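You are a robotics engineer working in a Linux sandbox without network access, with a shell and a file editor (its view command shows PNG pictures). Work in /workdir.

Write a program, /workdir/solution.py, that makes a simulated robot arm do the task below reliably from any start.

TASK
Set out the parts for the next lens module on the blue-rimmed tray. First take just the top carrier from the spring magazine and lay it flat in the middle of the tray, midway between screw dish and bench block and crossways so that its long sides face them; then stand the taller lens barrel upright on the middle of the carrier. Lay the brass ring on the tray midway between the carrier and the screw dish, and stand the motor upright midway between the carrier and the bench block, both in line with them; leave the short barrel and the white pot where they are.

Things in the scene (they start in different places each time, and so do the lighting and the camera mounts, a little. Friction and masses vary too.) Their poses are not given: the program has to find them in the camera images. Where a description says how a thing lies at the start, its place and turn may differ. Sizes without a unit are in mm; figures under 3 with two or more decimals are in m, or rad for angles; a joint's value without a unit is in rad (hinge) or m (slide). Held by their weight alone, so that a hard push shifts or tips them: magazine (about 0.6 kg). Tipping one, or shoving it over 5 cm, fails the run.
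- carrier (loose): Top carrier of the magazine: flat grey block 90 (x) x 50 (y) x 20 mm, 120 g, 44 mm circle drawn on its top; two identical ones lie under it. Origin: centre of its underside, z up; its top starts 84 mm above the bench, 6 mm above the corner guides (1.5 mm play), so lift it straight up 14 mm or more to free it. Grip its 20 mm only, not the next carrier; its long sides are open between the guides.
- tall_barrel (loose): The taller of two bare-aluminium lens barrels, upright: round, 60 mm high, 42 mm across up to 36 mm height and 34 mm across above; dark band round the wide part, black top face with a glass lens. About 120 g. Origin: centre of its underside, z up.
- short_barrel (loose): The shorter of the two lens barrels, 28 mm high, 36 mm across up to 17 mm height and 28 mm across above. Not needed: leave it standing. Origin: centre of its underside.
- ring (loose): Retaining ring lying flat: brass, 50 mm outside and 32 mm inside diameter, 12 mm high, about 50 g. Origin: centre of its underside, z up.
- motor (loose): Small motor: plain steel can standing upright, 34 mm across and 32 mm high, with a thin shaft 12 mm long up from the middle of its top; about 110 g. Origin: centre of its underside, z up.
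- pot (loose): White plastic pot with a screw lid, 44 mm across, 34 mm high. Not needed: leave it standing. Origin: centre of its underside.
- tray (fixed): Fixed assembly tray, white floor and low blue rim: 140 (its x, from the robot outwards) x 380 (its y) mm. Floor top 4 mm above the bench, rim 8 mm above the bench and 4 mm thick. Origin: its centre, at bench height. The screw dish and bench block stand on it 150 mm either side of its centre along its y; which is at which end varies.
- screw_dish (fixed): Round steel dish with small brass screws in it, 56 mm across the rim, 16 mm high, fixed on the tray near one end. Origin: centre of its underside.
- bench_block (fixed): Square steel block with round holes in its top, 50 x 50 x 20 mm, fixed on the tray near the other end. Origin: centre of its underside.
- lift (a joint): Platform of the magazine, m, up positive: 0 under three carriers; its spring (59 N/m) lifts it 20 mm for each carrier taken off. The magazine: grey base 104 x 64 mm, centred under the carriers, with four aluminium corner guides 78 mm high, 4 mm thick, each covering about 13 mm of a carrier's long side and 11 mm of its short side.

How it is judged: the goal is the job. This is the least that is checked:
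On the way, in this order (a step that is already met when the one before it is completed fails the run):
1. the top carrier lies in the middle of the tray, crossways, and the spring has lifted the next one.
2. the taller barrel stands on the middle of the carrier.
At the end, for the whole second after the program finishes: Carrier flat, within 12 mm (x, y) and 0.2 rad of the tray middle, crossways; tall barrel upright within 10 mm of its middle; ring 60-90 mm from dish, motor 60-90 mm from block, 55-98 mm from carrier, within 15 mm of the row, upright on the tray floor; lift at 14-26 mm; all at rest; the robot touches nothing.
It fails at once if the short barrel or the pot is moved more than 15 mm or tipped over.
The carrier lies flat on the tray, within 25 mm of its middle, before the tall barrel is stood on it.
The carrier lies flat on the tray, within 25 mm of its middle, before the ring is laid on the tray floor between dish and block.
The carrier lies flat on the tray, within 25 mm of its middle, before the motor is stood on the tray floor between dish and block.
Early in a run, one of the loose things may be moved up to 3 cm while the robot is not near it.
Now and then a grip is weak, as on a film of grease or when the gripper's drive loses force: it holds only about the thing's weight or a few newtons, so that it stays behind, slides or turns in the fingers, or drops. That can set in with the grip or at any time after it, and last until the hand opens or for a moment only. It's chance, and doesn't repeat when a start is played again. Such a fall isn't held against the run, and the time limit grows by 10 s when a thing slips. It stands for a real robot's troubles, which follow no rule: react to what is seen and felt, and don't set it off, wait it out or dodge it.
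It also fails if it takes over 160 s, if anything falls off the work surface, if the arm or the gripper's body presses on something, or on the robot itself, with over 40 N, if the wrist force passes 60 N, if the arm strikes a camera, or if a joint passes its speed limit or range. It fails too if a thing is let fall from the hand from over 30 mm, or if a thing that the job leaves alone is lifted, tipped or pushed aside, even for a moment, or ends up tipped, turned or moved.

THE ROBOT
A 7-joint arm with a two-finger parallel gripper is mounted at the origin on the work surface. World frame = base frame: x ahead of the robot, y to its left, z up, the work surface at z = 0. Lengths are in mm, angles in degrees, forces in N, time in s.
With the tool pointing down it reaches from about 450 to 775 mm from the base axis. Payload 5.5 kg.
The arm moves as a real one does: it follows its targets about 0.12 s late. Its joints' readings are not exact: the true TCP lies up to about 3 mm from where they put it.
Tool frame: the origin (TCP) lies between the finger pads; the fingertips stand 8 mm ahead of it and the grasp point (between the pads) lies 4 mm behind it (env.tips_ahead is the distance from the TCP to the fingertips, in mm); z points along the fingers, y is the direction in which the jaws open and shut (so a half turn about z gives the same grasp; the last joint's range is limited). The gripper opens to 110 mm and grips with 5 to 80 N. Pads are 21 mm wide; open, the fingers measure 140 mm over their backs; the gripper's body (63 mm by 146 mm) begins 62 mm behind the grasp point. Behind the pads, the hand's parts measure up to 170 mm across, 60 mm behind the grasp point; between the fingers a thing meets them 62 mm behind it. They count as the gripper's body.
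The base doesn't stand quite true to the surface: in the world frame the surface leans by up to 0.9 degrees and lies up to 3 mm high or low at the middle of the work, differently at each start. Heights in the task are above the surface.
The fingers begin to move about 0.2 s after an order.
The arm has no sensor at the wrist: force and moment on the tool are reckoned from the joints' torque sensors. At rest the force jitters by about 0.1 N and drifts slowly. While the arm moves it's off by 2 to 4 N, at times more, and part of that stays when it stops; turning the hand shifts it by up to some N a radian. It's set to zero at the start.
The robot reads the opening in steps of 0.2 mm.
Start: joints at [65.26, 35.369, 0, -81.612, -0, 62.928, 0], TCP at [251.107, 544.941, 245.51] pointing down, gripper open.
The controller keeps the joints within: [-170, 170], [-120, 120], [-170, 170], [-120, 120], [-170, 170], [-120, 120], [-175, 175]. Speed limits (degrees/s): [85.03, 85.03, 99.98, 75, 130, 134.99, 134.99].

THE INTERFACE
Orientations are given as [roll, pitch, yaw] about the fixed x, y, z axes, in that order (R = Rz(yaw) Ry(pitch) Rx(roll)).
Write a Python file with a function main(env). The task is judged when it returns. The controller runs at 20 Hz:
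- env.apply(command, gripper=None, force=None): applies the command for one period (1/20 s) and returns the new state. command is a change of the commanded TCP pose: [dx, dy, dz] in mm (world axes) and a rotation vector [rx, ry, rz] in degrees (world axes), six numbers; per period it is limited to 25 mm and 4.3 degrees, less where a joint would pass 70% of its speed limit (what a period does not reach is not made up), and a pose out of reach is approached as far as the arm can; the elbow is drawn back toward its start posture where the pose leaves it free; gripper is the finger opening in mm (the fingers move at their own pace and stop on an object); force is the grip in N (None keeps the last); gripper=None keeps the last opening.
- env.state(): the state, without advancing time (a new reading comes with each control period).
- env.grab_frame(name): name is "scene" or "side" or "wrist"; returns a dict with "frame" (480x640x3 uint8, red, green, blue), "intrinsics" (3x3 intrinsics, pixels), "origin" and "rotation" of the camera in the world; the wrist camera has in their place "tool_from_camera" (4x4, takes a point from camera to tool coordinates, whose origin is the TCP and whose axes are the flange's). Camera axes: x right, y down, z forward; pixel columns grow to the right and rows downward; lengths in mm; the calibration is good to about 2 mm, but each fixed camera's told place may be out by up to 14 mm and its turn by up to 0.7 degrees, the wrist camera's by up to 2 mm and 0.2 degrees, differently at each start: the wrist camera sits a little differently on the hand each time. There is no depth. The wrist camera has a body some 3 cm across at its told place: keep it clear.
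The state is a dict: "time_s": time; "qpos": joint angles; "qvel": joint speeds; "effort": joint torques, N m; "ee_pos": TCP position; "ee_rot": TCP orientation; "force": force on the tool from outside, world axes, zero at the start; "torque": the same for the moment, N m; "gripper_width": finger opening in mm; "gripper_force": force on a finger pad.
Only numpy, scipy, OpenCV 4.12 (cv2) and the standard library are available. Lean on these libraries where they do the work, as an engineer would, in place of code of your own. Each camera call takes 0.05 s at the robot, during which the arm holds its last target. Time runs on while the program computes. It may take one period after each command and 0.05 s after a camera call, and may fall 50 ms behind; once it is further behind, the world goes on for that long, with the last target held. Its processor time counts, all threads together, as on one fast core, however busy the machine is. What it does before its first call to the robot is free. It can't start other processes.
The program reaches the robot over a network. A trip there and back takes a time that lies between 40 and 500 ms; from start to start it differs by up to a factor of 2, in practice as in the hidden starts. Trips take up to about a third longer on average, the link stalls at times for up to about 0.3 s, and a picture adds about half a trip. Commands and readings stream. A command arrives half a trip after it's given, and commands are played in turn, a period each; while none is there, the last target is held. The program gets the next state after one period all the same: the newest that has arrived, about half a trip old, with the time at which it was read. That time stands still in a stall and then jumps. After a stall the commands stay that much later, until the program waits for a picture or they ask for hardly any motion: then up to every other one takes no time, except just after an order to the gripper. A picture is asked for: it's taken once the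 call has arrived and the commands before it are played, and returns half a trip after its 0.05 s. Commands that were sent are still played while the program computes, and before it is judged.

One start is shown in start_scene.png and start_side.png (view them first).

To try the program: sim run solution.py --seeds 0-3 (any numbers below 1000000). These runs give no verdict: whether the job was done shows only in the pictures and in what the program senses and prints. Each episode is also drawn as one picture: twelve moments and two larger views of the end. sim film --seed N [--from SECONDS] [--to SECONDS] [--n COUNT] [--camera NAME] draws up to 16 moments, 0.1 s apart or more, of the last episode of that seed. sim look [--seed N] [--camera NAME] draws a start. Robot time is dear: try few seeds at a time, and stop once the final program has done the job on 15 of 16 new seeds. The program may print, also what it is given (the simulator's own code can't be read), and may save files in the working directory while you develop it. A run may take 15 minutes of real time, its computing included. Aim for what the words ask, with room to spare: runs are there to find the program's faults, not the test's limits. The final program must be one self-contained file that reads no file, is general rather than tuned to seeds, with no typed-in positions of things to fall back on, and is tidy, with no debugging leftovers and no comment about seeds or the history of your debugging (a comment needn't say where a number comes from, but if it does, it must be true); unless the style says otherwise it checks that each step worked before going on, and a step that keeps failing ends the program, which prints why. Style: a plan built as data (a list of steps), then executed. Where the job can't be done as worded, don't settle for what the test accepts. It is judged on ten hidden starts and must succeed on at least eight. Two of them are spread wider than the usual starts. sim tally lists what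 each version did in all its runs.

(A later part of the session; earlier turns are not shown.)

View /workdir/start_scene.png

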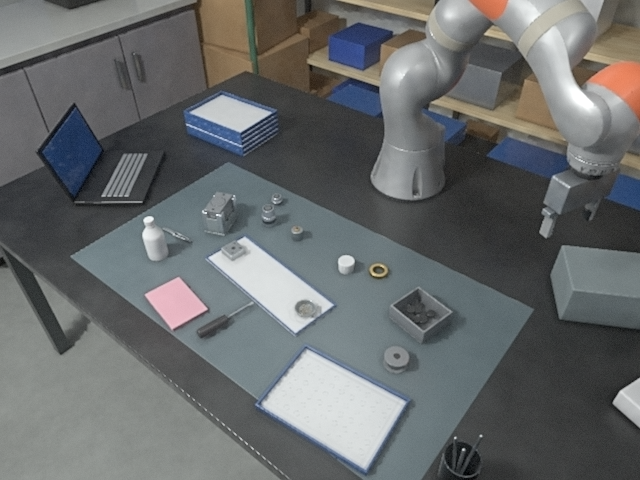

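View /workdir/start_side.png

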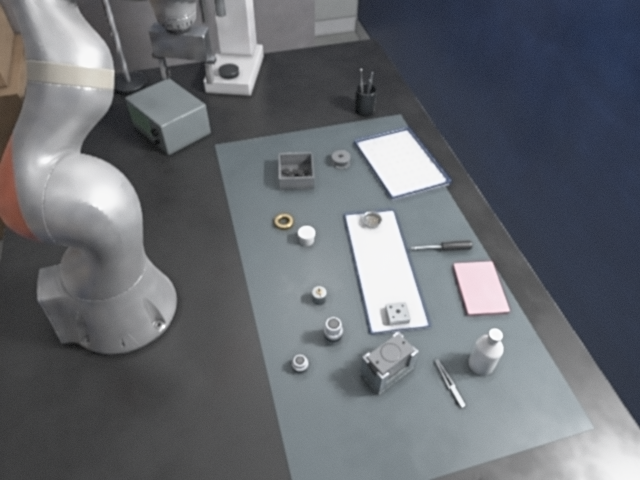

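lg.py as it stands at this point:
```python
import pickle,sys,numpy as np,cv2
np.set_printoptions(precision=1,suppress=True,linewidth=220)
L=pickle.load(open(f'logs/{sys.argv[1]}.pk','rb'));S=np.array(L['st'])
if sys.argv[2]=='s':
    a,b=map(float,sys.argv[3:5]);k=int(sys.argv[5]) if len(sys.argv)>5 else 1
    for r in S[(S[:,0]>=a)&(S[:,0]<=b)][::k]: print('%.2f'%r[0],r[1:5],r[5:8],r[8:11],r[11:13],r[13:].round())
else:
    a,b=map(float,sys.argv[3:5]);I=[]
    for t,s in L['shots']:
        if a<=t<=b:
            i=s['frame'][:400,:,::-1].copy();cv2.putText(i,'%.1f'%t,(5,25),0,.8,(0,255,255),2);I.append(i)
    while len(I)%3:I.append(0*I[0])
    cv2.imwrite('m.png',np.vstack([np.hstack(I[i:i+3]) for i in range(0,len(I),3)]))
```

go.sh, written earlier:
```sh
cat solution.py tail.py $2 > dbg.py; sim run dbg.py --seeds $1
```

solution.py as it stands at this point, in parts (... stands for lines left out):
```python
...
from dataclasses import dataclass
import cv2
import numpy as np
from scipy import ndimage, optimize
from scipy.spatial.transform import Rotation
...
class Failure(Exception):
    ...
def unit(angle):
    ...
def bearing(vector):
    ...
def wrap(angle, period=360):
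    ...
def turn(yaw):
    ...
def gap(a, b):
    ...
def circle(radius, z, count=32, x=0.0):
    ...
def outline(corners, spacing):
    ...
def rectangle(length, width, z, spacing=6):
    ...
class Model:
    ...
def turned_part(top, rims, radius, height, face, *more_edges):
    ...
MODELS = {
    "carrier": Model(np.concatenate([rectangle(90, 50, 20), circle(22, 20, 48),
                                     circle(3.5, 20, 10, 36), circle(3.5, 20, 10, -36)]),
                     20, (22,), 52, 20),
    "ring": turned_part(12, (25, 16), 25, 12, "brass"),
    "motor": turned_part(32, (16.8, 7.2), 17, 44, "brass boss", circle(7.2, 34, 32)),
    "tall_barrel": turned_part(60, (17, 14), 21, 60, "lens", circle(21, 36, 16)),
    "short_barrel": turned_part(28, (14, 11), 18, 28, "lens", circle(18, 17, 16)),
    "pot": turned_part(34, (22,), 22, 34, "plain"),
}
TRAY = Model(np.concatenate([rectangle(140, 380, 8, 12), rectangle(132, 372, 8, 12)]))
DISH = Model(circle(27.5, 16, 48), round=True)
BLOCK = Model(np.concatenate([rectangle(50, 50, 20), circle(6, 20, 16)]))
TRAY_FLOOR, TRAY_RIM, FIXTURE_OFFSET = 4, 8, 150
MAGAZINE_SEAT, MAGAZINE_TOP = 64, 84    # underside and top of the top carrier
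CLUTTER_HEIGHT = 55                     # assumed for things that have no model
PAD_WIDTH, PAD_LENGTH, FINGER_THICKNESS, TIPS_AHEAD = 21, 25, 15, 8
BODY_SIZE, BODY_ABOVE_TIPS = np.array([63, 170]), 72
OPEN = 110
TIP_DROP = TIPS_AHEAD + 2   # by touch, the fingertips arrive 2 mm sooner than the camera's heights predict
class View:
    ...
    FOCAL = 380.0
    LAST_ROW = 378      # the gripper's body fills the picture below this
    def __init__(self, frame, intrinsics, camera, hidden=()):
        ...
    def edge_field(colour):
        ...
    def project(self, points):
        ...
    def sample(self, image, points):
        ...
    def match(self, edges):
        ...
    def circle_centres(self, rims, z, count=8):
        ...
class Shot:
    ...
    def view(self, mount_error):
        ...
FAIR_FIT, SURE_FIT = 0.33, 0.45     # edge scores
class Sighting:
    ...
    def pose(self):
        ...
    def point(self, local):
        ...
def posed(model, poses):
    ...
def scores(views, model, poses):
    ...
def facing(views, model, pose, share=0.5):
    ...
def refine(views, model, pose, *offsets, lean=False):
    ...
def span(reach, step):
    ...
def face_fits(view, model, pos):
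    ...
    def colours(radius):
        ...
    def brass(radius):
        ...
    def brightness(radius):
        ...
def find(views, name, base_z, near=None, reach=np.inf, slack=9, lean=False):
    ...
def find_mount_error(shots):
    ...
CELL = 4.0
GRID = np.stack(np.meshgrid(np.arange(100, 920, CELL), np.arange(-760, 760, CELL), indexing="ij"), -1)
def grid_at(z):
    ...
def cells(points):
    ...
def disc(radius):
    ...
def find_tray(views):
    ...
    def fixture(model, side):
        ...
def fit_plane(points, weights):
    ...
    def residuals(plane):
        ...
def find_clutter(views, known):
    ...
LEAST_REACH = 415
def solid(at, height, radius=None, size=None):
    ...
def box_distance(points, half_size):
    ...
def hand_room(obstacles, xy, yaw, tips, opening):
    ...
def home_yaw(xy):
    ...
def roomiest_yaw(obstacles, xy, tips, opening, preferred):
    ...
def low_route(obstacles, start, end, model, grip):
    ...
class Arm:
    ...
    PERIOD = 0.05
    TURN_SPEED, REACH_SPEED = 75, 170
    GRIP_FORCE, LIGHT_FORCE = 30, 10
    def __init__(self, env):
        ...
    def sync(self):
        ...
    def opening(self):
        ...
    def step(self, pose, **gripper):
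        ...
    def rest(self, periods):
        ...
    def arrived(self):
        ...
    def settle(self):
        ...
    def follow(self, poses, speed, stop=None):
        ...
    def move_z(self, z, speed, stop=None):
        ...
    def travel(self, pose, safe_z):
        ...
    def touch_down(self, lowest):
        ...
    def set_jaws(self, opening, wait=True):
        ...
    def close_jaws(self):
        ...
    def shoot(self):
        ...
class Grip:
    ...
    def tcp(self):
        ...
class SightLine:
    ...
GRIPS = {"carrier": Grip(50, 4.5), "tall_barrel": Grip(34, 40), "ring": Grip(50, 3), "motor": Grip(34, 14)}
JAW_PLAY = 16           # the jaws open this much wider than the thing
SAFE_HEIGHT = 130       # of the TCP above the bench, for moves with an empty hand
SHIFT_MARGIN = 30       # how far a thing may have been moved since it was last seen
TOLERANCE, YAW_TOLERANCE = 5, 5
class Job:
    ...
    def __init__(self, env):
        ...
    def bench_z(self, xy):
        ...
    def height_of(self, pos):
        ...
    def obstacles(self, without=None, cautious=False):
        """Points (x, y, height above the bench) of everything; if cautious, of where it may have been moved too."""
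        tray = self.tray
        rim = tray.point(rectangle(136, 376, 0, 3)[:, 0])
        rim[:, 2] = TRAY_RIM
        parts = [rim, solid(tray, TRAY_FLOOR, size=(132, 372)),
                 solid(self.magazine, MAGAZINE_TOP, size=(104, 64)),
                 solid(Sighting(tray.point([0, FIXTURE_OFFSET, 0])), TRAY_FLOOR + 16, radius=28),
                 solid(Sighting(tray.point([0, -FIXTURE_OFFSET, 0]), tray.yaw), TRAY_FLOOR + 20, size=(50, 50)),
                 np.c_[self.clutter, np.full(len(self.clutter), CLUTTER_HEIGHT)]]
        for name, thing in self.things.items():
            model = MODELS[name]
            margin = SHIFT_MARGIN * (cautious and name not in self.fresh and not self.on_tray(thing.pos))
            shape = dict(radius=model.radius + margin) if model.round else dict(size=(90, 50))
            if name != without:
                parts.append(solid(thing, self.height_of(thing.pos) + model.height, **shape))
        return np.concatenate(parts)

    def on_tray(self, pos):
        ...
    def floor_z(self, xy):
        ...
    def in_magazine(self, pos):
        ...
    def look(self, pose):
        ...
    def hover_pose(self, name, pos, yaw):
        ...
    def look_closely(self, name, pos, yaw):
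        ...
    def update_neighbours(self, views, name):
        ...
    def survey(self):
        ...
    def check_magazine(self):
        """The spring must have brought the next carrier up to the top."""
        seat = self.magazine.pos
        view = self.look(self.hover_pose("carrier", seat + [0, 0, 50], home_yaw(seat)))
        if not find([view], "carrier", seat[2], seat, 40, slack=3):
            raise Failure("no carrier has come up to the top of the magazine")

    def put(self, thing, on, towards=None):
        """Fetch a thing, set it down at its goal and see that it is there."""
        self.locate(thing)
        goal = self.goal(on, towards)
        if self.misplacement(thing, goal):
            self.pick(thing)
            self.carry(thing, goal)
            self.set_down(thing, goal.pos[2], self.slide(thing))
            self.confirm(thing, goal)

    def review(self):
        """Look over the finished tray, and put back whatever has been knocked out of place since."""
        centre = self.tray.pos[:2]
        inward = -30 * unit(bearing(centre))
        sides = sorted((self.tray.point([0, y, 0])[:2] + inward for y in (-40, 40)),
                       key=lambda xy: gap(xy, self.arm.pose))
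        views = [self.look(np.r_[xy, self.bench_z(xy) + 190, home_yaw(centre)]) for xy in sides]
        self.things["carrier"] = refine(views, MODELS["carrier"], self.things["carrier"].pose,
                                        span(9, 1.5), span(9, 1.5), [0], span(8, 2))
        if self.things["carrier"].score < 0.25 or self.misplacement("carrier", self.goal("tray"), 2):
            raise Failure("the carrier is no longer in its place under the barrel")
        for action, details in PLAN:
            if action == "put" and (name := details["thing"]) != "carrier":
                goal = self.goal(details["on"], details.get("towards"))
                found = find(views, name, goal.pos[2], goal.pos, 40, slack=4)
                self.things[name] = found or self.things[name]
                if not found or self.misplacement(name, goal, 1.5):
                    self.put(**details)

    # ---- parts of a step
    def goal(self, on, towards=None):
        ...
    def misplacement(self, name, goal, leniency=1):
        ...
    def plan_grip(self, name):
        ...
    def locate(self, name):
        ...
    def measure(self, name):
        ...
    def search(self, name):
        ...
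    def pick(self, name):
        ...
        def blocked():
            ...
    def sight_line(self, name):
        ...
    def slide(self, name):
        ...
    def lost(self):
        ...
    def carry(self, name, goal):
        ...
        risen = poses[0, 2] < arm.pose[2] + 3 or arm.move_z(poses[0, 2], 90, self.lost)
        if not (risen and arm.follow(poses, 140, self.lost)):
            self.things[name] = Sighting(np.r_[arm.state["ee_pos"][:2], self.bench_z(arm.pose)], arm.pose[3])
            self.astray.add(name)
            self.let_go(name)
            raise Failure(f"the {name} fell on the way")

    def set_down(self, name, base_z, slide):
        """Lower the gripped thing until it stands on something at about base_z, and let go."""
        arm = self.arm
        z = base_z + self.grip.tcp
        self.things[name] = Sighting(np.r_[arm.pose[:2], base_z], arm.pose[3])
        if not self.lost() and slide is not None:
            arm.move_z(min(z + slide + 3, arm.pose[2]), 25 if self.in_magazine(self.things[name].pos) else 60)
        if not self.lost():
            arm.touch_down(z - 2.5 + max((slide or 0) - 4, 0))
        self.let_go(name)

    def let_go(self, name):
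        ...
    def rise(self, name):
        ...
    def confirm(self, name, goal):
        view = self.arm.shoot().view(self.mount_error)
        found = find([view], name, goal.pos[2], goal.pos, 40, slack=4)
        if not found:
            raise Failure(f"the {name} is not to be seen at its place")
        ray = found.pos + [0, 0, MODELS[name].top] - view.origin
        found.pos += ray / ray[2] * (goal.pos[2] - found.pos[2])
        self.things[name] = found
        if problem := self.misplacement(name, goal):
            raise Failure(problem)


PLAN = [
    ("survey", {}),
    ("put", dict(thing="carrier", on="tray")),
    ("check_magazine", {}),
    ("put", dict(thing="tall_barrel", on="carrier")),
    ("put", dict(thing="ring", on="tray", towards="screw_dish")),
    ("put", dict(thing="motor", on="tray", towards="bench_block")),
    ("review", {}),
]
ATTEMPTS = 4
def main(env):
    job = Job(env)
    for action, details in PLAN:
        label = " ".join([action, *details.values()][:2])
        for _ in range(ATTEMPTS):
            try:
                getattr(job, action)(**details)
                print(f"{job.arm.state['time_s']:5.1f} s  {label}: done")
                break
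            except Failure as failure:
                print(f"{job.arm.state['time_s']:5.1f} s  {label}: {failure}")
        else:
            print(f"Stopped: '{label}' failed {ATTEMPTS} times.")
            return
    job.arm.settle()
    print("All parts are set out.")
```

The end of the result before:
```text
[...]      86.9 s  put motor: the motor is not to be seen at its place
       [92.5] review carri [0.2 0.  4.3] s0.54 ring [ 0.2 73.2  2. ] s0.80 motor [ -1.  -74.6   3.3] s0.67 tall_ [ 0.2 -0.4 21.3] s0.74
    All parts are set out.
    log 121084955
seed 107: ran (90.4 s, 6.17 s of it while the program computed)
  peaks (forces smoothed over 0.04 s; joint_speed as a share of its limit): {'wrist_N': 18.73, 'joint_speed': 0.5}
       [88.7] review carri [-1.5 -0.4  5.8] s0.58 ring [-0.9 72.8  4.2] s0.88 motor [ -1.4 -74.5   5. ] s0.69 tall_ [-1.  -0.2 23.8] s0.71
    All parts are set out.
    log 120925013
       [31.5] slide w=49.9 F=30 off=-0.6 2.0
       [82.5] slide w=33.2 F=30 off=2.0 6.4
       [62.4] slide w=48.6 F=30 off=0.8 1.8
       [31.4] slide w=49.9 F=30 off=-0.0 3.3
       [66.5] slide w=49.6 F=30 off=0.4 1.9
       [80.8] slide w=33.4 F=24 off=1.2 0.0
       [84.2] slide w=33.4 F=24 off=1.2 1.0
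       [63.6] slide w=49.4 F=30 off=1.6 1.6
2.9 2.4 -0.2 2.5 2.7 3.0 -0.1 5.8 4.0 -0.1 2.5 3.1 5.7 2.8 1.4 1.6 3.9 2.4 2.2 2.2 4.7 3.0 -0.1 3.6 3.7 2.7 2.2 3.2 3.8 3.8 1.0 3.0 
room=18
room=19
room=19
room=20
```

```bash
cd /workdir; grep -nE 'slide.*(6\.4|3\.3)$|^seed.*ran' r1.txt; grep -A4 -E 'slide.*(6\.4|3\.3)$' r1.txt; python3 lg.py 121084955 i 76 93; cat > t7.py <<'E'
from solution import *
import pickle
L=pickle.load(open('logs/121084955.pk','rb'))['shots'];me=find_mount_error([Shot(**s) for t,s in L[:9]])
s=Shot(**[s for t,s in L if 86<t<87][0]);v=s.view(me);p=s.tool[:3,3]-[0,0,126];m=MODELS['motor']
print(p,[(xy,face_fits(v,m,np.r_[xy,p[2]])) for xy in v.circle_centres(m.rims,p[2]+32)][:2],refine([v],m,np.r_[p,0],span(5,1),span(5,1),[0],[0]))
E
python3 t7.py
```

View /workdir/m.png

```text
1:seed 100: ran (90.1 s, 6.77 s of it while the program computed)
35:seed 101: ran (91.57 s, 6.28 s of it while the program computed)
61:       [82.5] slide w=33.2 F=30 off=2.0 6.4
69:seed 102: ran (87.56 s, 5.72 s of it while the program computed)
103:seed 103: ran (91.68 s, 5.6 s of it while the program computed)
110:       [31.4] slide w=49.9 F=30 off=-0.0 3.3
137:seed 104: ran (93.72 s, 6.58 s of it while the program computed)
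171:seed 105: ran (88.48 s, 6.46 s of it while the program computed)
205:seed 106: ran (94.12 s, 6.85 s of it while the program computed)
240:seed 107: ran (90.4 s, 6.17 s of it while the program computed)
       [82.5] slide w=33.2 F=30 off=2.0 6.4
       [84.9] touch_down 5.8 above limit
       [87.2] confirm err [ 0.6 -1.5  0. ] yaw -1.4 s0.68
     87.2 s  put motor: done
       [89.9] review carri [0.8 0.3 5.4] s0.54 ring [ 0.9 73.   3.9] s0.86 motor [  0.6 -77.4   4.8] s0.64 tall_ [ 0.7  0.7 24. ] s0.68
--
       [31.4] slide w=49.9 F=30 off=-0.0 3.3
       [33.4] touch_down 5.7 above limit
       [35.5] confirm err [0.8 0.1 0. ] yaw 0.1 s0.77
     35.5 s  put carrier: done
     37.6 s  check_magazine: done
[650.29898855 -29.12384053   4.92562292] [(array([650.66751829, -29.43901239]), True), (array([ 648.90577106, -165.09354885]), False)] Sighting(pos=array([649.70467423, -26.78822   ,  -3.87180934]), yaw=np.float64(0.0), score=np.float64(0.6707315444946289))
```

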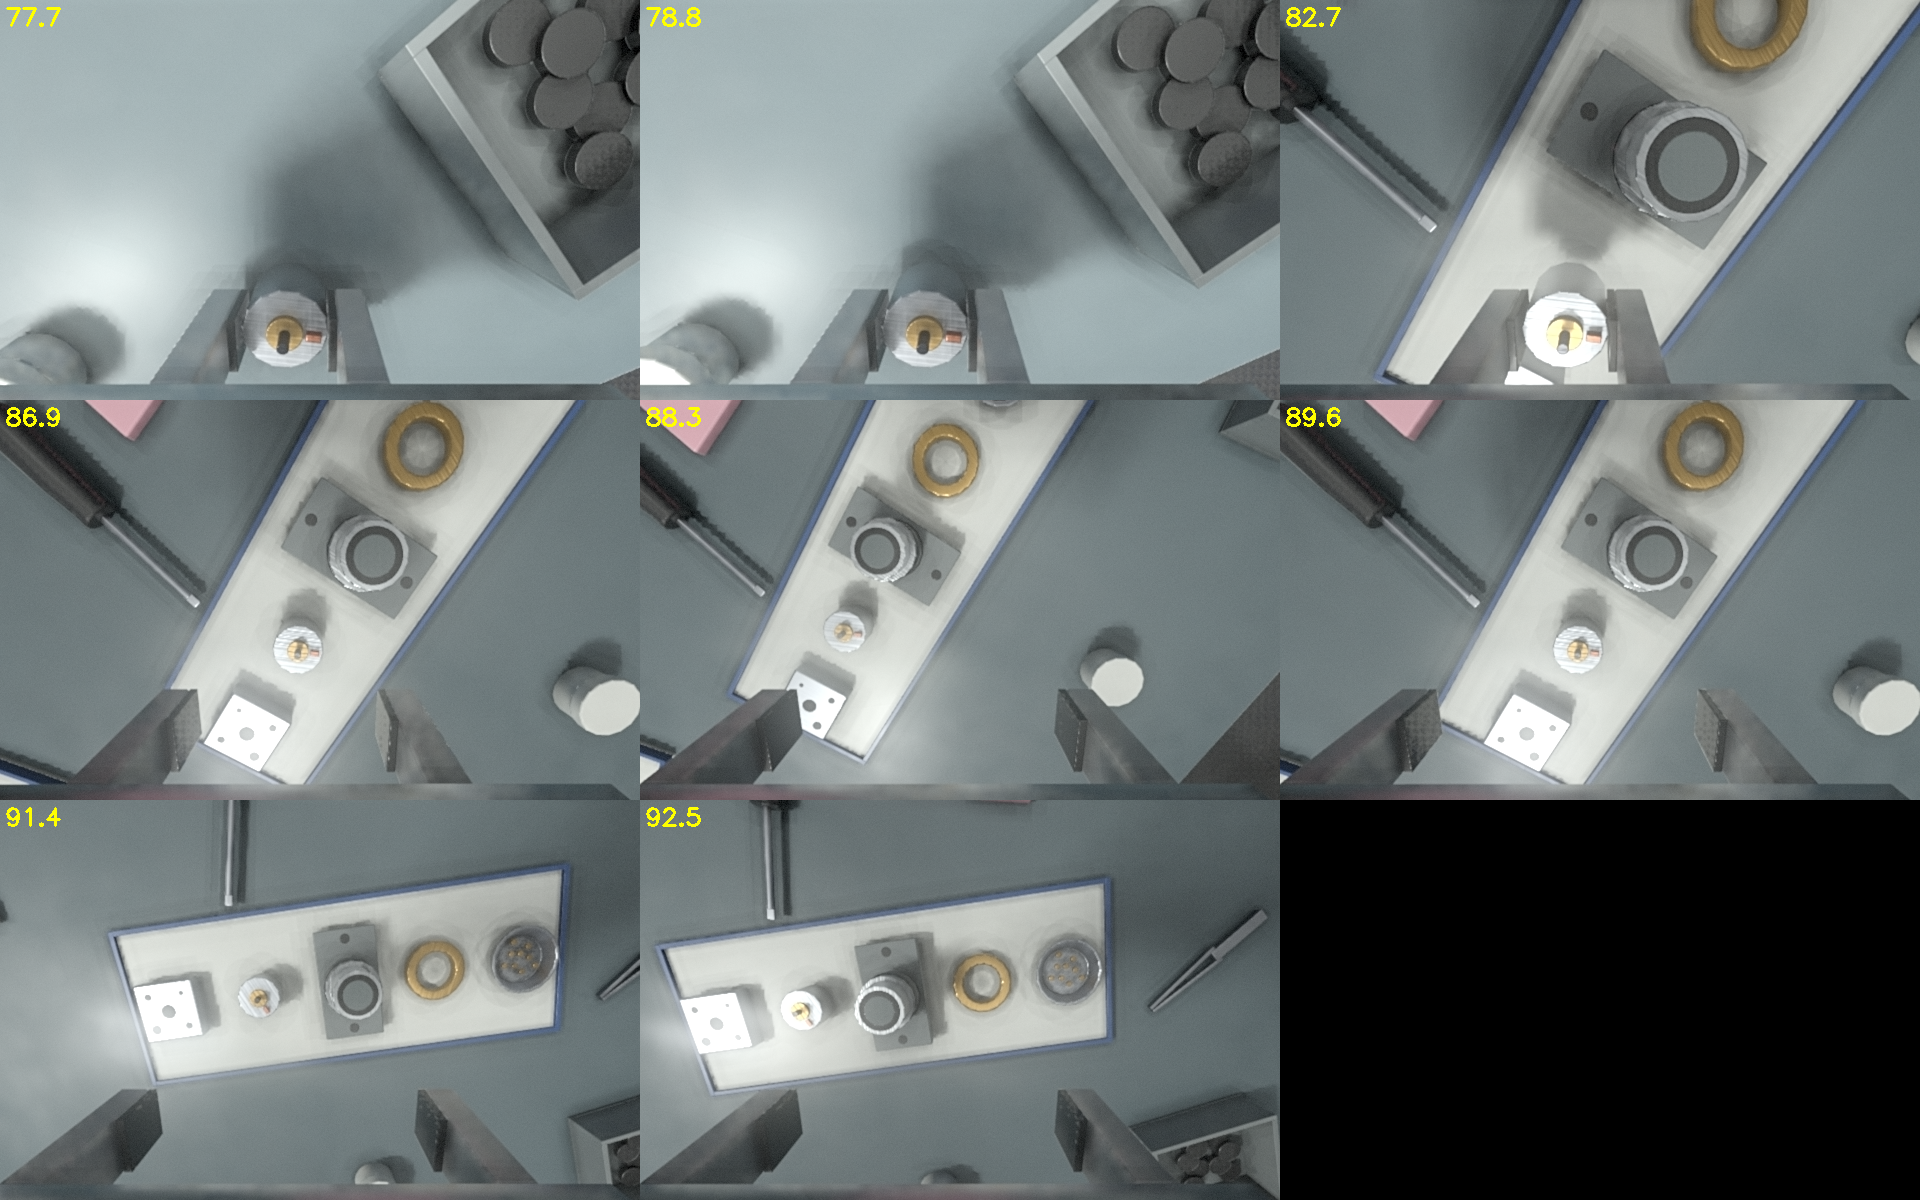

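```bash
cd /workdir; mv logs/* keep/; python3 - <<'E'
s=open('solution.py').read()
def rep(a,b):
    global s
    assert s.count(a)==1,a
    s=s.replace(a,b)
rep('''            self.carry(thing, goal)
''','''            self.carry(thing, goal)
            self.approach(thing, goal)
''')
rep('''    def set_down(self, name''','''    def approach(self, name, goal):
        """Lower the thing to where it could no longer slide out of the fingers.

        The last part is slow: had it just fallen, the shut fingers would meet its top there.
        """
        level = goal.pos[2] + MODELS[name].top + TIP_DROP
        for z, speed in ((level + 3, 60), (level - 1, 8)):
            if z < self.arm.pose[2] and not self.lost():
                self.arm.move_z(z, speed, self.lost)

    def set_down(self, name''')
rep('''            arm.move_z(min(z + slide + 3, arm.pose[2]), 25 if self.in_magazine(self.things[name].pos) else 60)
''','''            speed = 25 if self.in_magazine(self.things[name].pos) else 50
            arm.move_z(min(z + slide + 3, arm.pose[2]), speed, self.lost)
''')
rep("found = find([view], name, goal.pos[2], goal.pos, 40, slack=4)","found = find([view], name, goal.pos[2], goal.pos, 40)")
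rep('''find([view], "carrier", seat[2], seat, 40, slack=3)''','''find([view], "carrier", seat[2], seat, 40, slack=4.5)''')
rep('''                    self.put(**details)
''','''                    self.put(**details)
                print(f"         the {name} is {gap(self.things[name].pos, goal.pos):.1f} mm from its place")
''')
rep('''        for action, details in PLAN:
            if action == "put" and''','''        print(f"         the carrier is {gap(self.things['carrier'].pos, centre):.1f} mm from its place")
        for action, details in PLAN:
            if action == "put" and''')
rep('''            if name != without:
                parts.append(solid(thing, self.height_of(thing.pos) + model.height, **shape))''','''            if name != without:
                parts.append(solid(thing, self.height_of(thing.pos) + model.height, **shape))''')
open('solution.py','w').write(s)
E
cat > drop2.py <<'E'
_c=Job.carry; _done=set()
def _carry(self,name,goal):
    arm=self.arm; rng=np.random.default_rng(int(abs(goal.pos[0])*1000))
    if name in _done or name not in ('carrier','tall_barrel'): return _c(self,name,goal)
    _done.add(name); st={'n':0}; step=arm.step; p0=arm.pose.copy(); at=rng.uniform(0,40)
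    if name!='carrier':
        _c(self,name,goal); arm.set_jaws(40); print('   DROP at goal'); arm.step(arm.pose,gripper=0); return
    def s(pose,**k):
        if st['n']==0 and gap(pose,p0)>at*.5: st['n']=1; k=dict(gripper=self.grip.width+6); print('   DROP',name,at*.5)
        elif st['n']:
            st['n']+=1
            if st['n']==6 and not k: k=dict(gripper=0)
        step(pose,**k)
    arm.step=s
    try: return _c(self,name,goal)
    finally: del arm.step
Job.carry=_carry
PLAN[4:]=[]
E
sh go.sh 15-17 drop2.py | cut -c1-200 | grep -v survey
```

```text
seed 15: ran (43.54 s, 5.86 s of it while the program computed)
  peaks (forces smoothed over 0.04 s; joint_speed as a share of its limit): {'wrist_N': 5.32, 'joint_speed': 0.41}
  printed:
       [19.9] locate carrier [ 434.6 -422.6   56.3] y145.9 s0.76 h=64.3 room=inf
       [25.1] slide w=49.9 F=30 off=0.1 1.1
       DROP carrier 3.9760741668613497
     27.7 s  put carrier: the carrier fell on the way
     31.8 s  put carrier: the carrier was not found upright near where it was
     36.7 s  put carrier: the carrier was not found upright near where it was
     41.4 s  put carrier: the carrier was not found upright near where it was
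    Stopped: 'put carrier' failed 4 times.
    log 122546230
seed 16: ran (43.43 s, 6.34 s of it while the program computed)
  peaks (forces smoothed over 0.04 s; joint_speed as a share of its limit): {'wrist_N': 5.1, 'joint_speed': 0.45}
  printed:
       [21.9] locate carrier [593.8 365.4  65.1] y9.5 s0.72 h=64.3 room=inf
       [26.5] slide w=49.9 F=30 off=-0.3 0.0
       DROP carrier 18.893433905936455
     29.0 s  put carrier: the carrier fell on the way
     32.7 s  put carrier: the carrier was not found upright near where it was
     37.2 s  put carrier: the carrier was not found upright near where it was
     41.5 s  put carrier: the carrier was not found upright near where it was
    Stopped: 'put carrier' failed 4 times.
    log 132948921
seed 17: ran (39.78 s, 5.4 s of it while the program computed)
  peaks (forces smoothed over 0.04 s; joint_speed as a share of its limit): {'wrist_N': 3.78, 'joint_speed': 0.41}
  printed:
       [18.2] locate carrier [ 458.3 -357.1   61.1] y167.9 s0.73 h=64.1 room=inf
       [22.8] slide w=49.9 F=30 off=0.2 0.1
       DROP carrier 13.350307582348563
     25.1 s  put carrier: the carrier fell on the way
     28.7 s  put carrier: the carrier was not found upright near where it was
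     33.1 s  put carrier: the carrier was not found upright near where it was
     37.6 s  put carrier: the carrier was not found upright near where it was
    Stopped: 'put carrier' failed 4 times.
    log 108204806
seed 15 drawn, picture: /workdir/pics/film_40_15.png
seed 16 drawn, picture: /workdir/pics/film_40_16.png
seed 17 drawn, picture: /workdir/pics/film_40_17.png
3 run
```

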